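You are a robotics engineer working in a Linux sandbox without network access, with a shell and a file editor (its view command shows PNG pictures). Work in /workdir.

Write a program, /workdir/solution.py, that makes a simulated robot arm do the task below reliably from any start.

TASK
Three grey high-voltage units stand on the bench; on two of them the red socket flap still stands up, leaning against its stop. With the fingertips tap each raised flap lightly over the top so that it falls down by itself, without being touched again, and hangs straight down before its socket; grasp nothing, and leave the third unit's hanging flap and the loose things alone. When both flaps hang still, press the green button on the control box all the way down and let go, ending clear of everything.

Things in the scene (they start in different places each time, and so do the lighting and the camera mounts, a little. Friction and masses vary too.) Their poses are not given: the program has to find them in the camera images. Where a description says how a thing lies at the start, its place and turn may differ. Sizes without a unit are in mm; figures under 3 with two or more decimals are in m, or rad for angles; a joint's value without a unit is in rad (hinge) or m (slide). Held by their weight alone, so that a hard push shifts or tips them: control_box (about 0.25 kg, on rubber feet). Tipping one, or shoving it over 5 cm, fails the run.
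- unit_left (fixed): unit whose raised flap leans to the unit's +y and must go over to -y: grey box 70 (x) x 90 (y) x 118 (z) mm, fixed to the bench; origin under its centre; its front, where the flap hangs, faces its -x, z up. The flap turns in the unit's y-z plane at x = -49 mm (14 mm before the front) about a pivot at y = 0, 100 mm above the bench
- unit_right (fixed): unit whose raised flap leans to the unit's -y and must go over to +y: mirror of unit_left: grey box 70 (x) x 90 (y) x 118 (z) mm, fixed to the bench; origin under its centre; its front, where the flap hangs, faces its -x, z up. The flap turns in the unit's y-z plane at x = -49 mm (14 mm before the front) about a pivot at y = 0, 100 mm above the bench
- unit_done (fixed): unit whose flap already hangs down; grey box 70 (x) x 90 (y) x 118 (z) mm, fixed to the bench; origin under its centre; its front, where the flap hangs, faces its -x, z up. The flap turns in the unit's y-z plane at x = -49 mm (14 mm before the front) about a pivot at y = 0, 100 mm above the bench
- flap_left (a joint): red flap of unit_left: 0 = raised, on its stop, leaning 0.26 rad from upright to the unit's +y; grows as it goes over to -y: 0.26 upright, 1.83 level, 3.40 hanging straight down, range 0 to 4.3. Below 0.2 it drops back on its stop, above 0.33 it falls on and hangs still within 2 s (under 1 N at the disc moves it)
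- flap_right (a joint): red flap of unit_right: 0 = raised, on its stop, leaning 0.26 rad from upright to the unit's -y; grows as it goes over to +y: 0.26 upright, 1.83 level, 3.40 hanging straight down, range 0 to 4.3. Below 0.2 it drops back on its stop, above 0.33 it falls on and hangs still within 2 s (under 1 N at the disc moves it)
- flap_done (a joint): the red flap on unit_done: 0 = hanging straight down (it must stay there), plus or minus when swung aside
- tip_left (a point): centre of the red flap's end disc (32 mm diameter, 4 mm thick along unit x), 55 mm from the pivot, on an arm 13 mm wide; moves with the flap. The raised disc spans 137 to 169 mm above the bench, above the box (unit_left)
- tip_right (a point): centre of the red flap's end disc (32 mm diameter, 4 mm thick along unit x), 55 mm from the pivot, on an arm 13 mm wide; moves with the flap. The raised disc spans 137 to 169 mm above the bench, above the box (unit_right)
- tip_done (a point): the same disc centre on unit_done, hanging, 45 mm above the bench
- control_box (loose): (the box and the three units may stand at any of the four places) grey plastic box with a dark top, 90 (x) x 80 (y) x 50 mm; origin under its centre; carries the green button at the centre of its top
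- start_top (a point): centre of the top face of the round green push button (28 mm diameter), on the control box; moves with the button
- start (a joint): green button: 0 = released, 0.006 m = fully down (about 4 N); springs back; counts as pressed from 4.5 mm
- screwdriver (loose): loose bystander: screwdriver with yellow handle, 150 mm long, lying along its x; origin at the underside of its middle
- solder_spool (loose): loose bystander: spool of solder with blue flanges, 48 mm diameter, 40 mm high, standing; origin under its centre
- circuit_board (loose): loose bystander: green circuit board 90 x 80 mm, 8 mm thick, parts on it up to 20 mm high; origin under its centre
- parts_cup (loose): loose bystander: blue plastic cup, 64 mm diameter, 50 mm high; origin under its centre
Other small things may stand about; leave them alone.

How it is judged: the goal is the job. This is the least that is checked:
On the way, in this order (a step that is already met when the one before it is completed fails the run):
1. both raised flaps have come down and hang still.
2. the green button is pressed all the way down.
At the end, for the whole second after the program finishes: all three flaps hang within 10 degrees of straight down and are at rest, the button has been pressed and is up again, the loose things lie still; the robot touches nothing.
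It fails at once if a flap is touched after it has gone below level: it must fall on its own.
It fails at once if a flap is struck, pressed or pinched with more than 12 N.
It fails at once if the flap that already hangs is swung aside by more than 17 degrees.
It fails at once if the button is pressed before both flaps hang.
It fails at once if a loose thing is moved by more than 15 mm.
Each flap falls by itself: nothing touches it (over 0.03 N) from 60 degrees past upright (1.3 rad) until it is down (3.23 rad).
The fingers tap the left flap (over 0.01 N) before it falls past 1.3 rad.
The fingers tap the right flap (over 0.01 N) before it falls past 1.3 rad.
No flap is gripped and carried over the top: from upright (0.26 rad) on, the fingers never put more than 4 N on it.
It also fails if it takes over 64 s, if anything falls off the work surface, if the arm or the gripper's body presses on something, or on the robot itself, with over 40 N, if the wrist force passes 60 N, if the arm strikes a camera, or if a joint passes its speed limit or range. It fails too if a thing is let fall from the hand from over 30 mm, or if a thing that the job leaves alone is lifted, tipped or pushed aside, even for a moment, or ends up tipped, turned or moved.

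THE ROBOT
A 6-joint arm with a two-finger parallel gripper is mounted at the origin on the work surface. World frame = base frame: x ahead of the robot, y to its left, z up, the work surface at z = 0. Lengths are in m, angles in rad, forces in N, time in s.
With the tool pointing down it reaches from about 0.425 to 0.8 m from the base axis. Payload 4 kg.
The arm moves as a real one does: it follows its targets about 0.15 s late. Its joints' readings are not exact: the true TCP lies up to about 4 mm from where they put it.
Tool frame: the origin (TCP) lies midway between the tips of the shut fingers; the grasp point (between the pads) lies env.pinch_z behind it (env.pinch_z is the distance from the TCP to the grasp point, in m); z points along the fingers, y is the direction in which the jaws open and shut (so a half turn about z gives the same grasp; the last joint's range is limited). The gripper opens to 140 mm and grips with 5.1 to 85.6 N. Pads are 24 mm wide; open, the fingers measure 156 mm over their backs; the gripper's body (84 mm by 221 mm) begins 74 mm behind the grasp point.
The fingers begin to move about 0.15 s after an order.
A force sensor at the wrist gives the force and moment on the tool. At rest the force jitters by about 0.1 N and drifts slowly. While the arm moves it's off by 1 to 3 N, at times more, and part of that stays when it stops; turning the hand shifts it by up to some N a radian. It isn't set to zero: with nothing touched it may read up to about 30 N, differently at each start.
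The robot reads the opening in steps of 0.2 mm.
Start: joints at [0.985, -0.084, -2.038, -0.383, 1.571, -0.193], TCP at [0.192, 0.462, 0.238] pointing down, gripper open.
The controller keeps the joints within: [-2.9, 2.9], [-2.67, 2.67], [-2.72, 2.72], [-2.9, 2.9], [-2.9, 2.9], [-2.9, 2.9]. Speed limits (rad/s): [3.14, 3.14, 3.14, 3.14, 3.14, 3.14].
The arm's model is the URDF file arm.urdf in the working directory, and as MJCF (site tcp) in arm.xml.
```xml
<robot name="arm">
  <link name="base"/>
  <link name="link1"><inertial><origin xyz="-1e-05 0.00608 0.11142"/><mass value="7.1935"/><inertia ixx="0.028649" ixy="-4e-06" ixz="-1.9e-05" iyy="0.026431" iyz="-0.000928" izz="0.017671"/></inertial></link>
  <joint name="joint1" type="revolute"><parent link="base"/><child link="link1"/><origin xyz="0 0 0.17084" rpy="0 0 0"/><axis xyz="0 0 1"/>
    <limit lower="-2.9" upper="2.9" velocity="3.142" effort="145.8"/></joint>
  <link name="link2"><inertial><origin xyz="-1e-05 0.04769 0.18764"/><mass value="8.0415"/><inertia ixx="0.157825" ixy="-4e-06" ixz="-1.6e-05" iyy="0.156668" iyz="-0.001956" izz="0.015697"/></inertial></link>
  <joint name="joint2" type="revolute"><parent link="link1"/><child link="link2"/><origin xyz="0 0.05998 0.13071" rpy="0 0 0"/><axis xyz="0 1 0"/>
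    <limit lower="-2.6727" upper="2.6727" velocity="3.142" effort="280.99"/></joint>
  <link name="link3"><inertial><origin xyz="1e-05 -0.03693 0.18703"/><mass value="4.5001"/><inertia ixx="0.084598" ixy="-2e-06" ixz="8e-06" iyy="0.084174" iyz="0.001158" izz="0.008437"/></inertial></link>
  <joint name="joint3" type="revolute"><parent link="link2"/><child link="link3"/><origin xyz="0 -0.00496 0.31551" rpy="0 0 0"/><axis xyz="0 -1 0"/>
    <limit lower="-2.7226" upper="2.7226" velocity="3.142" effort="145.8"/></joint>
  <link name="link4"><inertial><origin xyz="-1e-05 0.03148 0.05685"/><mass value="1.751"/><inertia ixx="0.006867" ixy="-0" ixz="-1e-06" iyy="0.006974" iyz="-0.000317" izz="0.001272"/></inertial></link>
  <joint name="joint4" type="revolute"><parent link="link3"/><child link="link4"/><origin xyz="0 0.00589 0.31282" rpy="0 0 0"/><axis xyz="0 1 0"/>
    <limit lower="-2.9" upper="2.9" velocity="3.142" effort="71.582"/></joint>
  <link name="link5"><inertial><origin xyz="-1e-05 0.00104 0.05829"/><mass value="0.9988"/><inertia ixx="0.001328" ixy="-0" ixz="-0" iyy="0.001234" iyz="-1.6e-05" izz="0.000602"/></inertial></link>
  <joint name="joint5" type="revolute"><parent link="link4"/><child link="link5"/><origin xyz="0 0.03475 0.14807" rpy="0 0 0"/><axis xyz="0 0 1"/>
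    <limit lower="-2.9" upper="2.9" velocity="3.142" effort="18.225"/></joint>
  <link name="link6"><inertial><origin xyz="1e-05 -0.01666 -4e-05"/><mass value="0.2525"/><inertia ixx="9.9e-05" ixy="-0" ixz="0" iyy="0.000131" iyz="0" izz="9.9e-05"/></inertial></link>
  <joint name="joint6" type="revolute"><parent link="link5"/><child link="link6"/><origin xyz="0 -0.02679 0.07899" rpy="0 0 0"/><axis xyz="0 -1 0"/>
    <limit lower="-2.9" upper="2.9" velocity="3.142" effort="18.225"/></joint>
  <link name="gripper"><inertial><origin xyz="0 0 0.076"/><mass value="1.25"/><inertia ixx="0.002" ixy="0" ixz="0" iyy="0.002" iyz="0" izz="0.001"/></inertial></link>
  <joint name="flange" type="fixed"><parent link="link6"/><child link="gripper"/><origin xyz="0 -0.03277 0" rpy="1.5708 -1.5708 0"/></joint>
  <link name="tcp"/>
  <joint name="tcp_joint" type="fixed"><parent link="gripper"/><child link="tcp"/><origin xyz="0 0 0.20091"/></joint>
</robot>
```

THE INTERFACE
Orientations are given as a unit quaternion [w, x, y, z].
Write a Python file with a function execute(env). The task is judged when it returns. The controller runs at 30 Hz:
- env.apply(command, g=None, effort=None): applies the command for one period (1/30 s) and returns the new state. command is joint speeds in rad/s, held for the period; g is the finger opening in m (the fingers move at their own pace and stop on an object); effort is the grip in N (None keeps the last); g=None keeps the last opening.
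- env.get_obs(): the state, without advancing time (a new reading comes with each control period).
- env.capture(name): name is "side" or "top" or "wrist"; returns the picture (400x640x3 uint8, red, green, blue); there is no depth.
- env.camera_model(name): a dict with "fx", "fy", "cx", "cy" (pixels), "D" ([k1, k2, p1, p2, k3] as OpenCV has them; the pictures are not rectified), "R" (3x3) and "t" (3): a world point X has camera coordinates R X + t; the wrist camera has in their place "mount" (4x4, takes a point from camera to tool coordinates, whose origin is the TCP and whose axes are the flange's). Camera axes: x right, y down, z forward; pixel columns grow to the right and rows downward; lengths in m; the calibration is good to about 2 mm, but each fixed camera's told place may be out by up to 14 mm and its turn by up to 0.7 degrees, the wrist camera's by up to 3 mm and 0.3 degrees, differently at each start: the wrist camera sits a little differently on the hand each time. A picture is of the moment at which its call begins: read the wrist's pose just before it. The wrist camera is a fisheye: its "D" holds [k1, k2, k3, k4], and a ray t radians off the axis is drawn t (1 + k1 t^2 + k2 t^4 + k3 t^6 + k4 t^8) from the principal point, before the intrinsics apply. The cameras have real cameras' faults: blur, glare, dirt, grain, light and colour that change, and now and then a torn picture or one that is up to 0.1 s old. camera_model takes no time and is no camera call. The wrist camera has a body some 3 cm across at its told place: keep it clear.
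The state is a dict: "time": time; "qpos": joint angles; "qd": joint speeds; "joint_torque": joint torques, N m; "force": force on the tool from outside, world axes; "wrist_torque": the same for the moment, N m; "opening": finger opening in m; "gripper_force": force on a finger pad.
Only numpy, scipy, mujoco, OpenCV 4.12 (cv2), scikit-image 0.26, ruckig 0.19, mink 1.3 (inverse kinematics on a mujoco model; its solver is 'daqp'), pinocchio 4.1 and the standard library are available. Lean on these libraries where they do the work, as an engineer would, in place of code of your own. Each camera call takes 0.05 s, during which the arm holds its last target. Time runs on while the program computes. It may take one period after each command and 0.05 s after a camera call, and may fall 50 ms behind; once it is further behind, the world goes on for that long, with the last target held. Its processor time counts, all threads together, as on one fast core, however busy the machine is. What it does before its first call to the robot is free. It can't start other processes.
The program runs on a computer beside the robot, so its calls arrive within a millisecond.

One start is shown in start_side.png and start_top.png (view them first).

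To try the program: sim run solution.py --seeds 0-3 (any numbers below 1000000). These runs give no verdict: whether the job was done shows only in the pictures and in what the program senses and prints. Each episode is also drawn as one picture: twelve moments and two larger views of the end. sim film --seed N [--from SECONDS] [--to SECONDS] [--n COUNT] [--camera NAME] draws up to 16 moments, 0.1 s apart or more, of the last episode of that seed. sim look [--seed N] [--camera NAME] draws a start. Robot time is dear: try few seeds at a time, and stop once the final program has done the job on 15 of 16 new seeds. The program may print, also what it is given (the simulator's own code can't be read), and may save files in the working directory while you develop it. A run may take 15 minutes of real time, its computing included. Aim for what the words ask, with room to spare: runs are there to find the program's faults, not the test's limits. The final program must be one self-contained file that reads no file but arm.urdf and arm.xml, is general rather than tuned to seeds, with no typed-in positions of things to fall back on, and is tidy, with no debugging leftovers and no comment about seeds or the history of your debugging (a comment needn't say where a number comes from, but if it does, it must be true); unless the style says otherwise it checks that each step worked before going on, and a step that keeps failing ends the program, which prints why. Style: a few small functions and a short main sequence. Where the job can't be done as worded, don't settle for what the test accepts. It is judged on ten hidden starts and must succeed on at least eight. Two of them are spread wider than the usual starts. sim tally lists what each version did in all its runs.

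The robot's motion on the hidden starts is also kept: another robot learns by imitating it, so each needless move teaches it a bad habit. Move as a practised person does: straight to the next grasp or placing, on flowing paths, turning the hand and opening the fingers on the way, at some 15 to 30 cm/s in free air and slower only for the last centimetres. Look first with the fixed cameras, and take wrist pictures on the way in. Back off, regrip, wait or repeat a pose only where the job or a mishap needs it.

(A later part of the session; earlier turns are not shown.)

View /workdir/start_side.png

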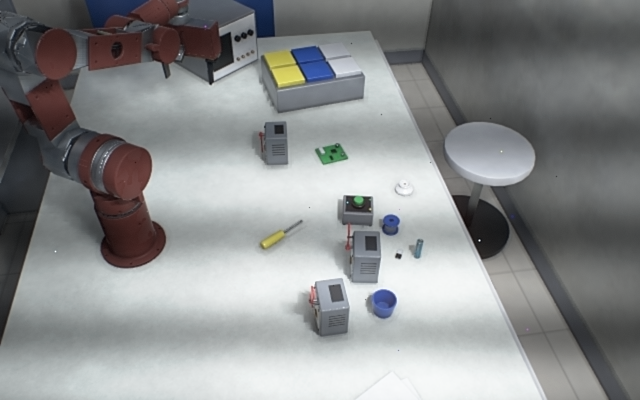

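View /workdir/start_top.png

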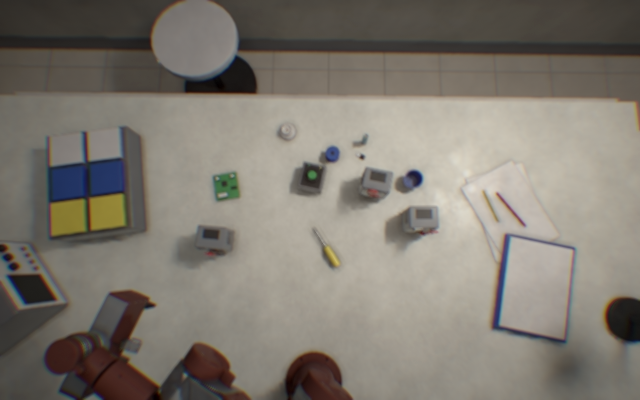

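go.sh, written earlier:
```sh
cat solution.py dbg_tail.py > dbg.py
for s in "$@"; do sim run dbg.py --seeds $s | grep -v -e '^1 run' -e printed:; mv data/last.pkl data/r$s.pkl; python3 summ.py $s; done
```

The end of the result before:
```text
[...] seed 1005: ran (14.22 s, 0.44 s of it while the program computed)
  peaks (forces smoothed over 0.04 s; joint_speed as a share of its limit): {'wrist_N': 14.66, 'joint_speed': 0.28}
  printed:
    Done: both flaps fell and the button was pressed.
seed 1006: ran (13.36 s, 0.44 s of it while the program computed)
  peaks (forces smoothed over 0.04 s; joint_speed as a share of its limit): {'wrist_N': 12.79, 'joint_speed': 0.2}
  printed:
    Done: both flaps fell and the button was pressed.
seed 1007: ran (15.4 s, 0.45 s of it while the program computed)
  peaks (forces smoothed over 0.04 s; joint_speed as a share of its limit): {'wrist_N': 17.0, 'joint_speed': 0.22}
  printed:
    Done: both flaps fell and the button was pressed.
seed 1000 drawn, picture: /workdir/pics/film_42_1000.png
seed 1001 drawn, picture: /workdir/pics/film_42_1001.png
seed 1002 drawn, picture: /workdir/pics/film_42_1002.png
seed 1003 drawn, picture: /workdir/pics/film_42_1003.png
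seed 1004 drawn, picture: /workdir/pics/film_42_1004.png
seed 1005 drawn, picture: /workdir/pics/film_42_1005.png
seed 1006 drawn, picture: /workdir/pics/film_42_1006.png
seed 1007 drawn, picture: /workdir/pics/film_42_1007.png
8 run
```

```bash
cd /workdir; sim run solution.py --seeds 1008-1015 | grep -v -e printed -e drawn; sim tally | tail -8; python3 - <<'E'
import cv2,glob,numpy as np
for k in(0,1):
    T=[]
    for s in range(1000+8*k,1008+8*k):
        im=cv2.imread(glob.glob(f'pics/film_*_{s}.png')[0])
        a=cv2.resize(im[40:220,90:240],(300,360),interpolation=cv2.INTER_CUBIC);b=cv2.resize(im[490:670,990:1140],(300,360),interpolation=cv2.INTER_CUBIC);c=im[720:1080,700:1100]
        t=np.hstack([a,b,c]);cv2.putText(t,str(s),(5,350),0,.7,(0,255,255),2);T.append(t)
    cv2.imwrite(f'pics/end{k}.png',np.vstack([np.hstack(T[i:i+2]) for i in range(0,8,2)]))
E
```

View /workdir/pics/end0.png

View /workdir/pics/end1.png

```text
seed 1008: ran (13.0 s, 0.43 s of it while the program computed)
  peaks (forces smoothed over 0.04 s; joint_speed as a share of its limit): {'wrist_N': 15.69, 'joint_speed': 0.31}
    Done: both flaps fell and the button was pressed.
seed 1009: ran (14.92 s, 0.43 s of it while the program computed)
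  peaks (forces smoothed over 0.04 s; joint_speed as a share of its limit): {'wrist_N': 19.28, 'joint_speed': 0.22}
    Done: both flaps fell and the button was pressed.
seed 1010: ran (14.02 s, 0.43 s of it while the program computed)
  peaks (forces smoothed over 0.04 s; joint_speed as a share of its limit): {'wrist_N': 11.19, 'joint_speed': 0.26}
    Done: both flaps fell and the button was pressed.
seed 1011: ran (16.32 s, 0.44 s of it while the program computed)
  peaks (forces smoothed over 0.04 s; joint_speed as a share of its limit): {'wrist_N': 13.89, 'joint_speed': 0.39}
    Done: both flaps fell and the button was pressed.
seed 1012: ran (15.04 s, 0.41 s of it while the program computed)
  peaks (forces smoothed over 0.04 s; joint_speed as a share of its limit): {'wrist_N': 15.95, 'joint_speed': 0.22}
    Done: both flaps fell and the button was pressed.
seed 1013: ran (13.23 s, 0.43 s of it while the program computed)
  peaks (forces smoothed over 0.04 s; joint_speed as a share of its limit): {'wrist_N': 10.04, 'joint_speed': 0.24}
    Done: both flaps fell and the button was pressed.
seed 1014: ran (12.15 s, 0.45 s of it while the program computed)
  peaks (forces smoothed over 0.04 s; joint_speed as a share of its limit): {'wrist_N': 13.27, 'joint_speed': 0.47}
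    Done: both flaps fell and the button was pressed.
seed 1015: ran (13.18 s, 0.43 s of it while the program computed)
  peaks (forces smoothed over 0.04 s; joint_speed as a share of its limit): {'wrist_N': 13.85, 'joint_speed': 0.27}
    Done: both flaps fell and the button was pressed.
8 run
version 1, probe.py: 2 runs, on seeds 0-1; peak wrist force 0 N, highest fall 0 mm, largest shift of a thing to be left alone 0 mm
version 2, probe.py: 24 runs, on seeds 0-23; peak wrist force 0 N, highest fall 0 mm, largest shift of a thing to be left alone 0 mm
version 3, probe2.py: 1 runs, on seeds 0; peak wrist force 2 N, highest fall 0 mm, largest shift of a thing to be left alone 0 mm
version 4, dbg.py: 2 runs, on seeds 0,11; peak wrist force 12 N, highest fall 0 mm, largest shift of a thing to be left alone 0 mm
version 5, dbg.py: 4 runs, on seeds 0,16,19,22; peak wrist force 18 N, highest fall 0 mm, largest shift of a thing to be left alone 0 mm
version 6, fault.py: 1 runs, on seeds 7; peak wrist force 22 N, highest fall 0 mm, largest shift of a thing to be left alone 0 mm
version 7, solution.py as it stands: 16 runs, on seeds 1000-1015; peak wrist force 19 N, highest fall 0 mm, largest shift of a thing to be left alone 0 mm
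```

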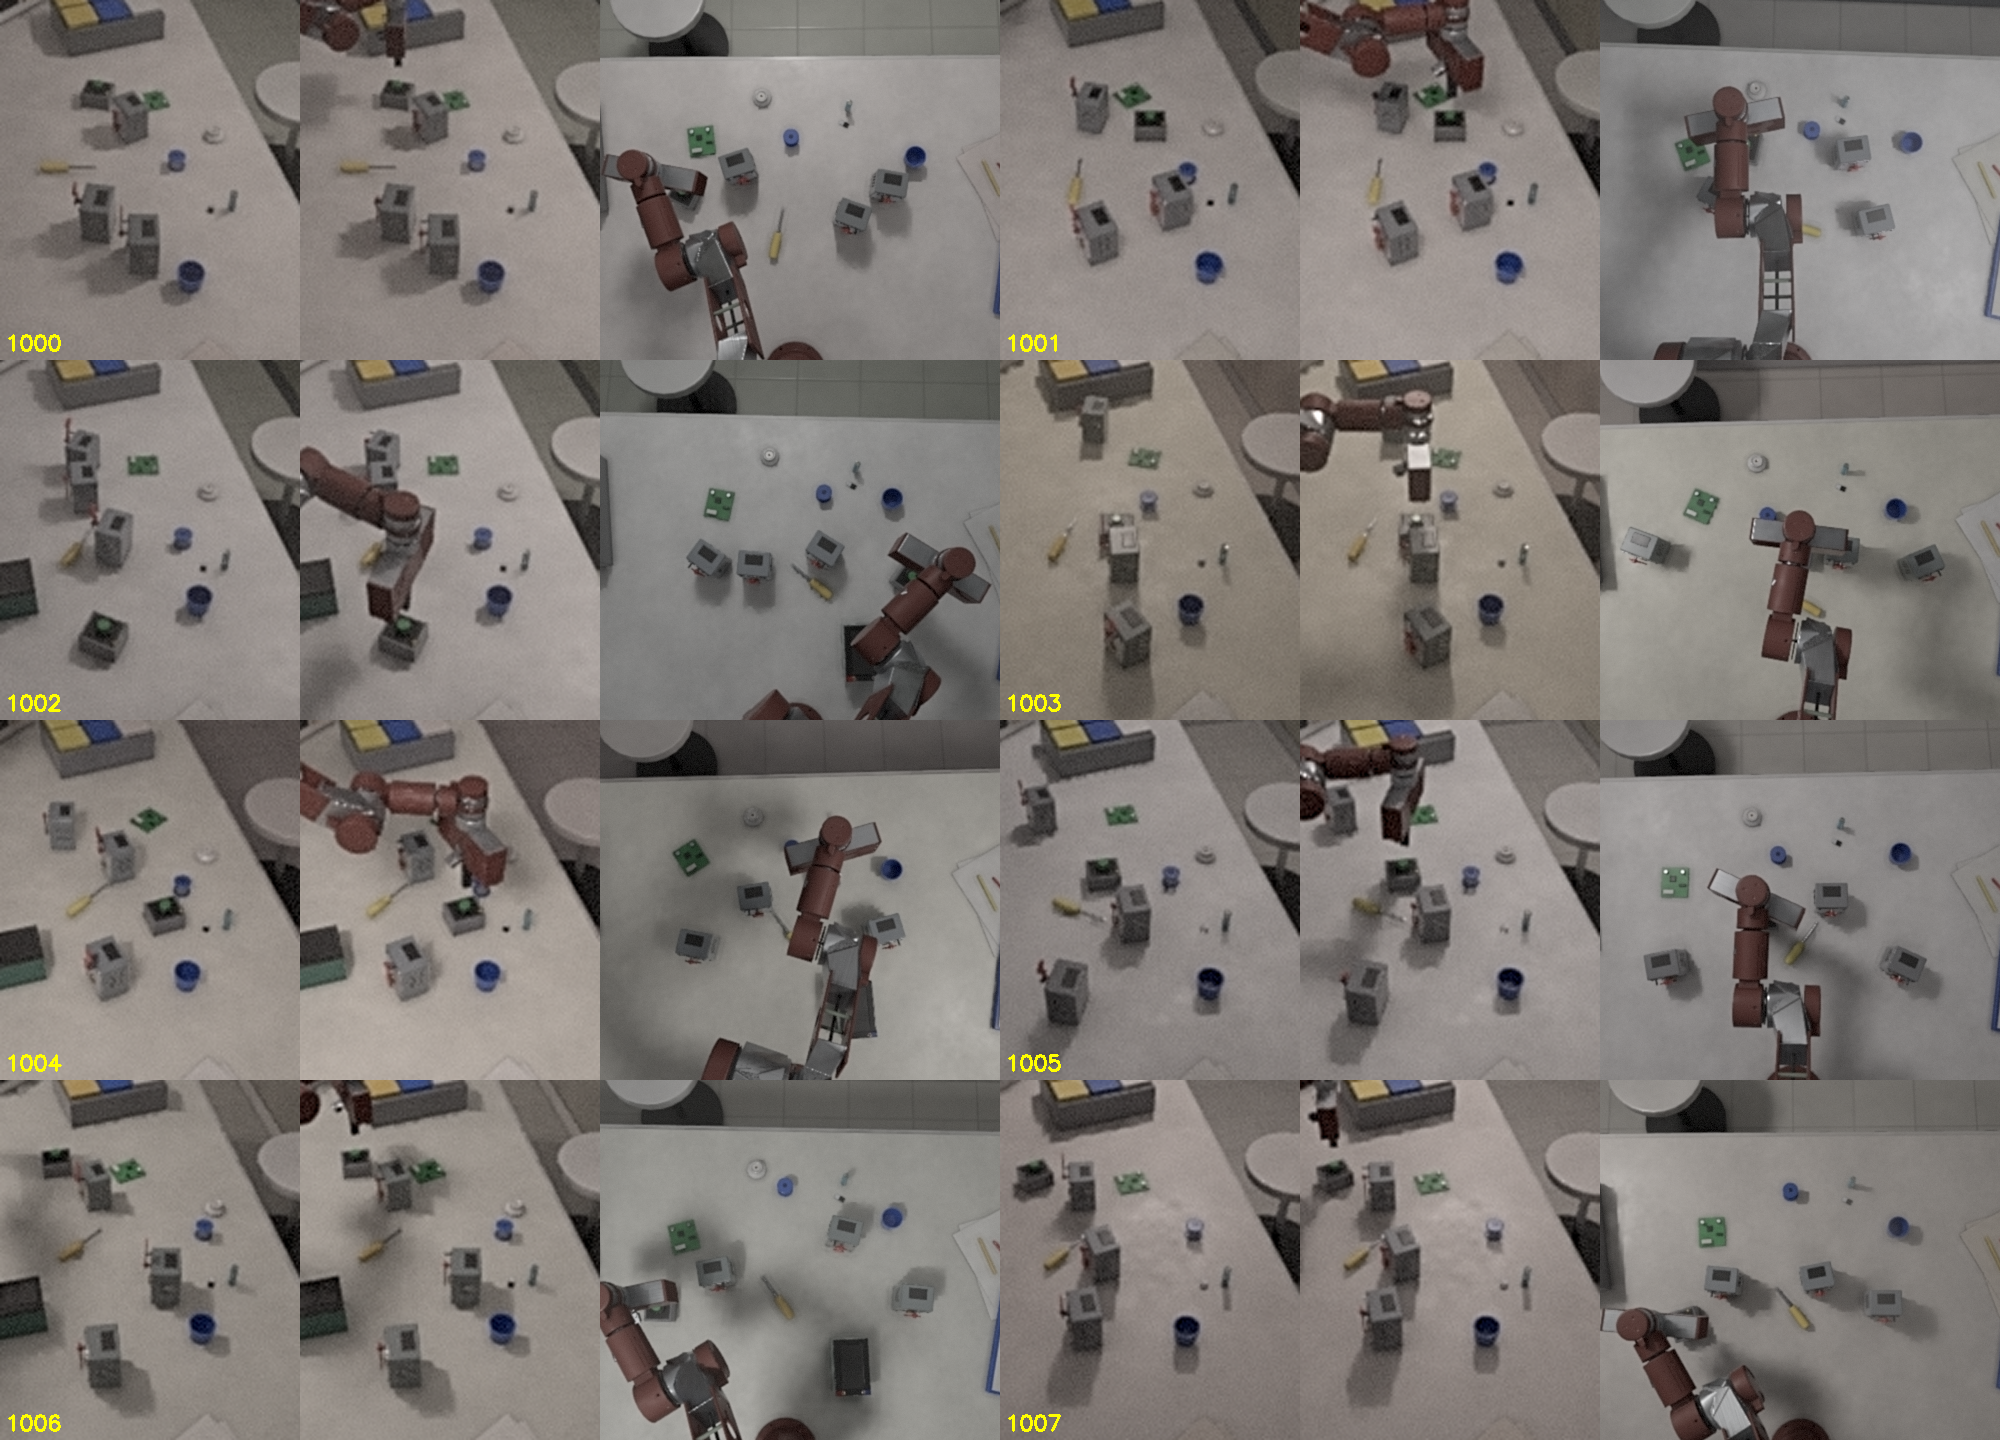

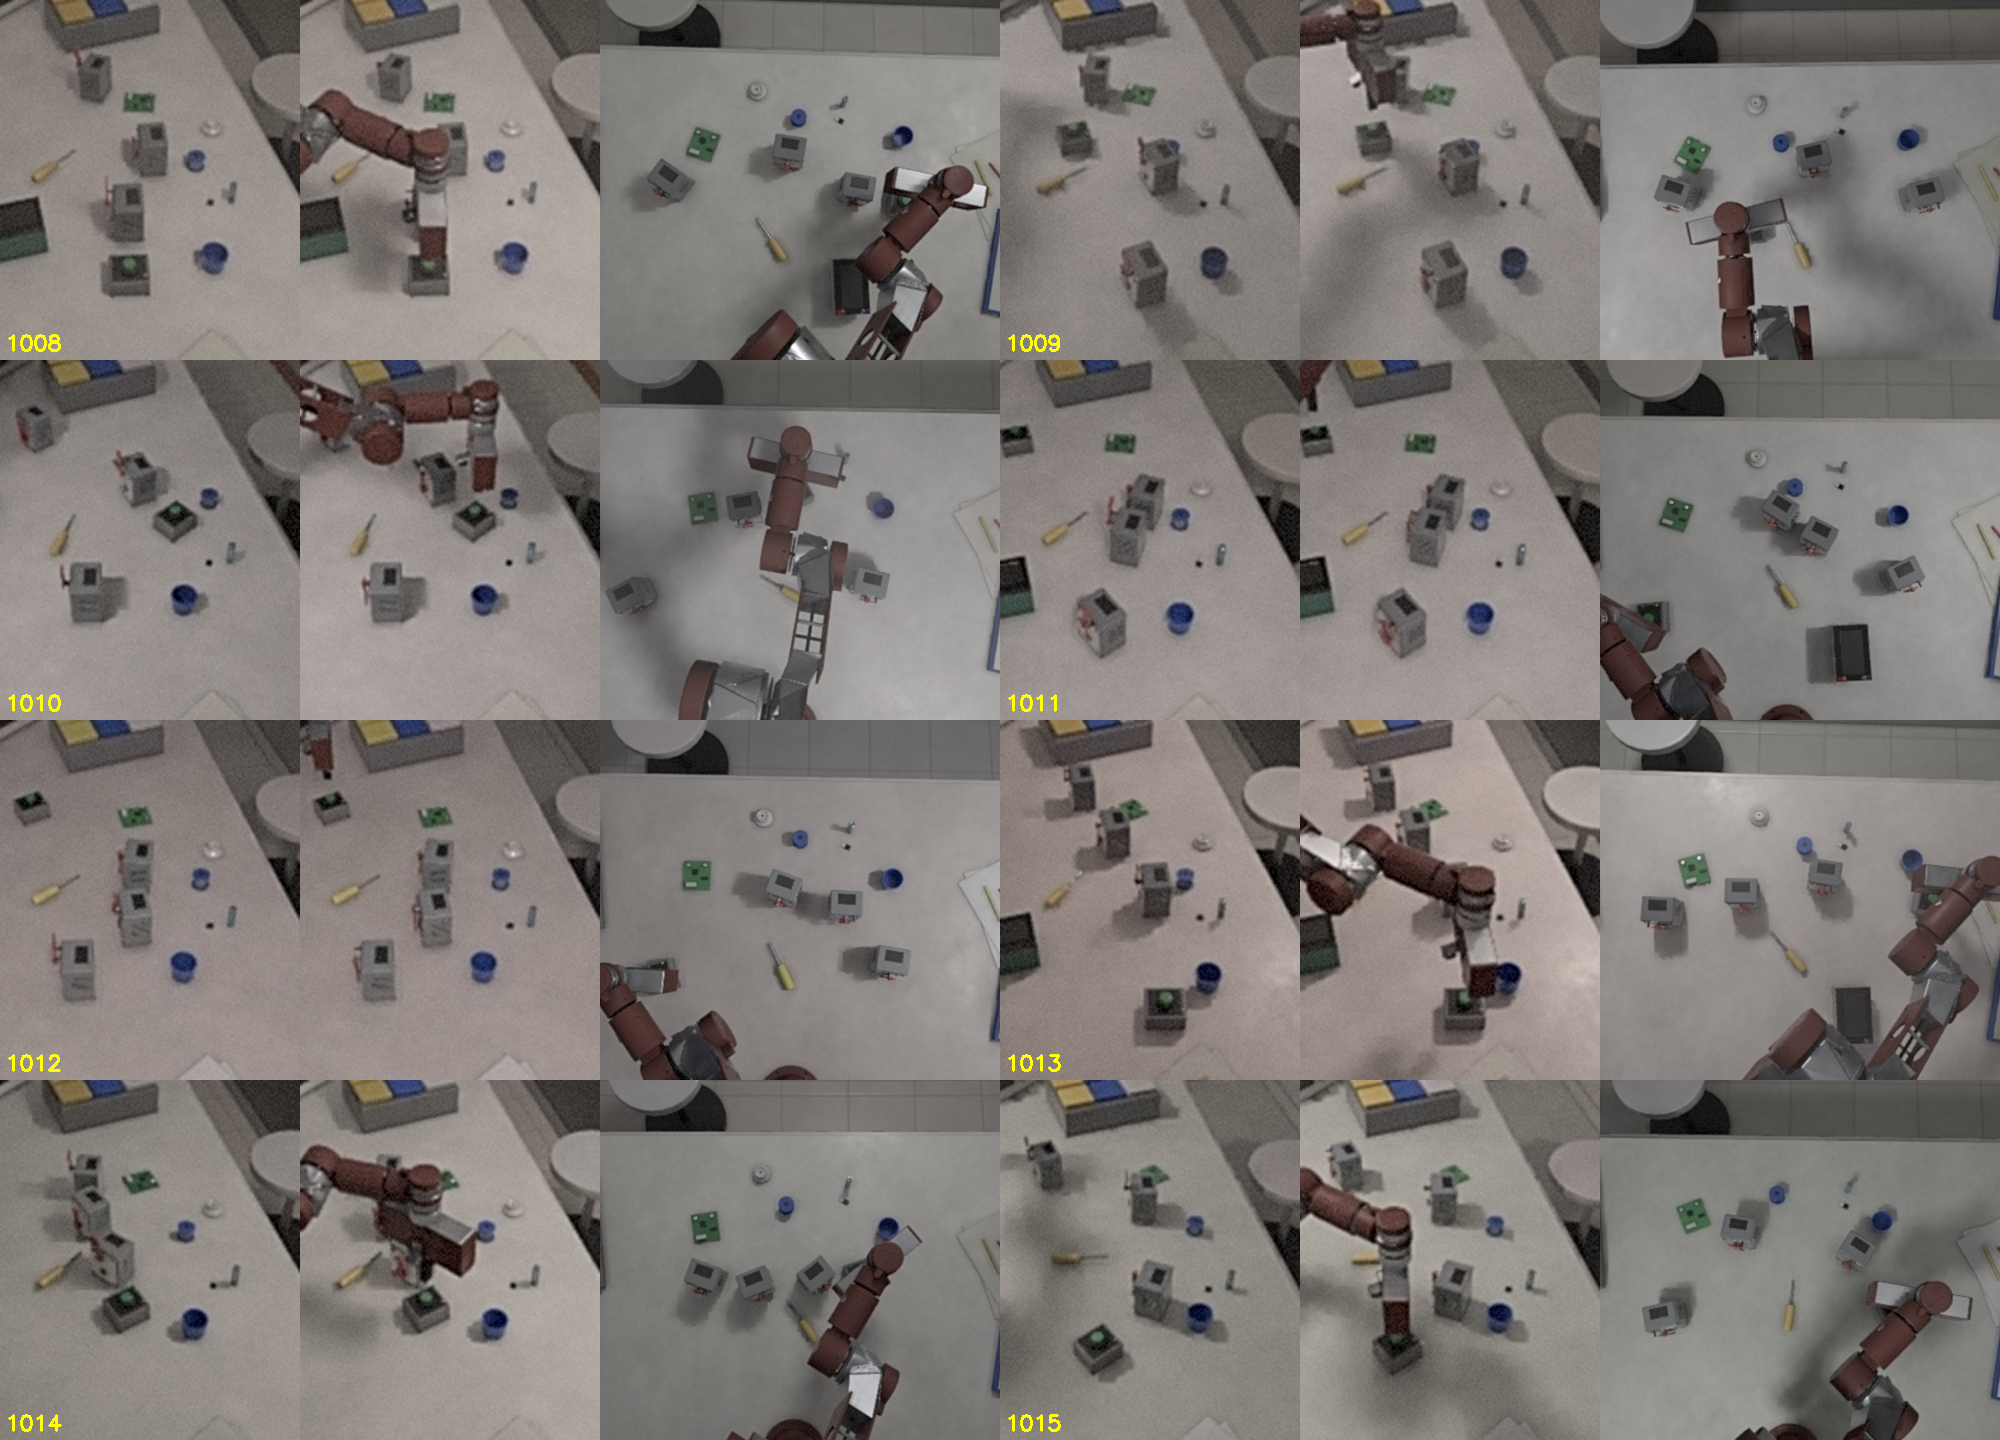

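```bash
cd /workdir; a=$(sim film --seed 1011 --from 2.5 --to 11.5 --n 16 --camera side | cut -d' ' -f2); b=$(sim film --seed 1014 --from 6.4 --to 10.15 --n 16 --camera wrist| cut -d' ' -f2); python3 -c "
import cv2,numpy as np;cv2.imwrite('pics/z.png',np.vstack([cv2.imread('$a'),cv2.imread('$b')]))"; mkdir -p dev; mv probe*.py p1.py rect.py zoom.py meas.py off.py dbg*.py fault.py summ.py plot.py go.sh data dev/; ls; sim tally | tail -1
```

View /workdir/pics/z.png

```text
arm.urdf
arm.xml
dev
pics
solution.py
start_side.png
start_top.png
version 7, solution.py as it stands: 16 runs, on seeds 1000-1015; peak wrist force 19 N, highest fall 0 mm, largest shift of a thing to be left alone 0 mm
```

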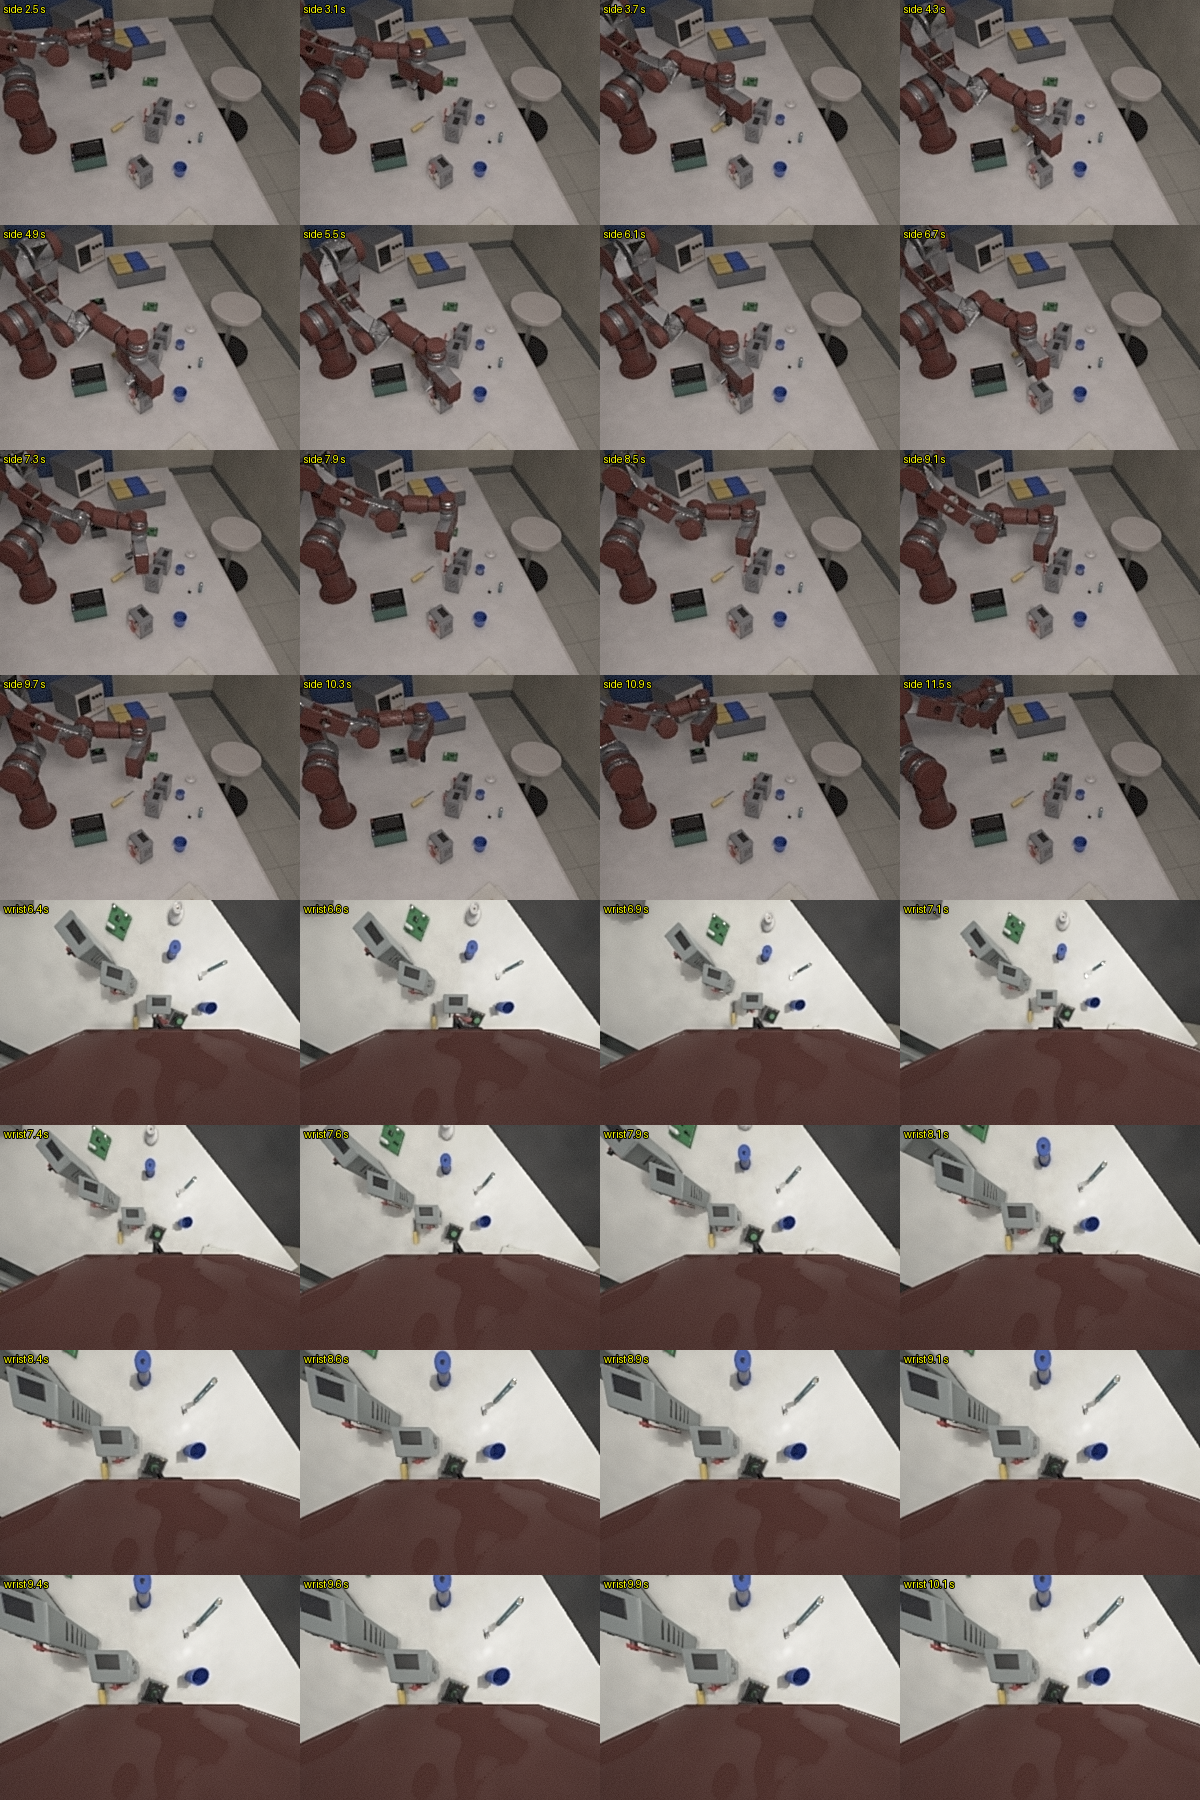

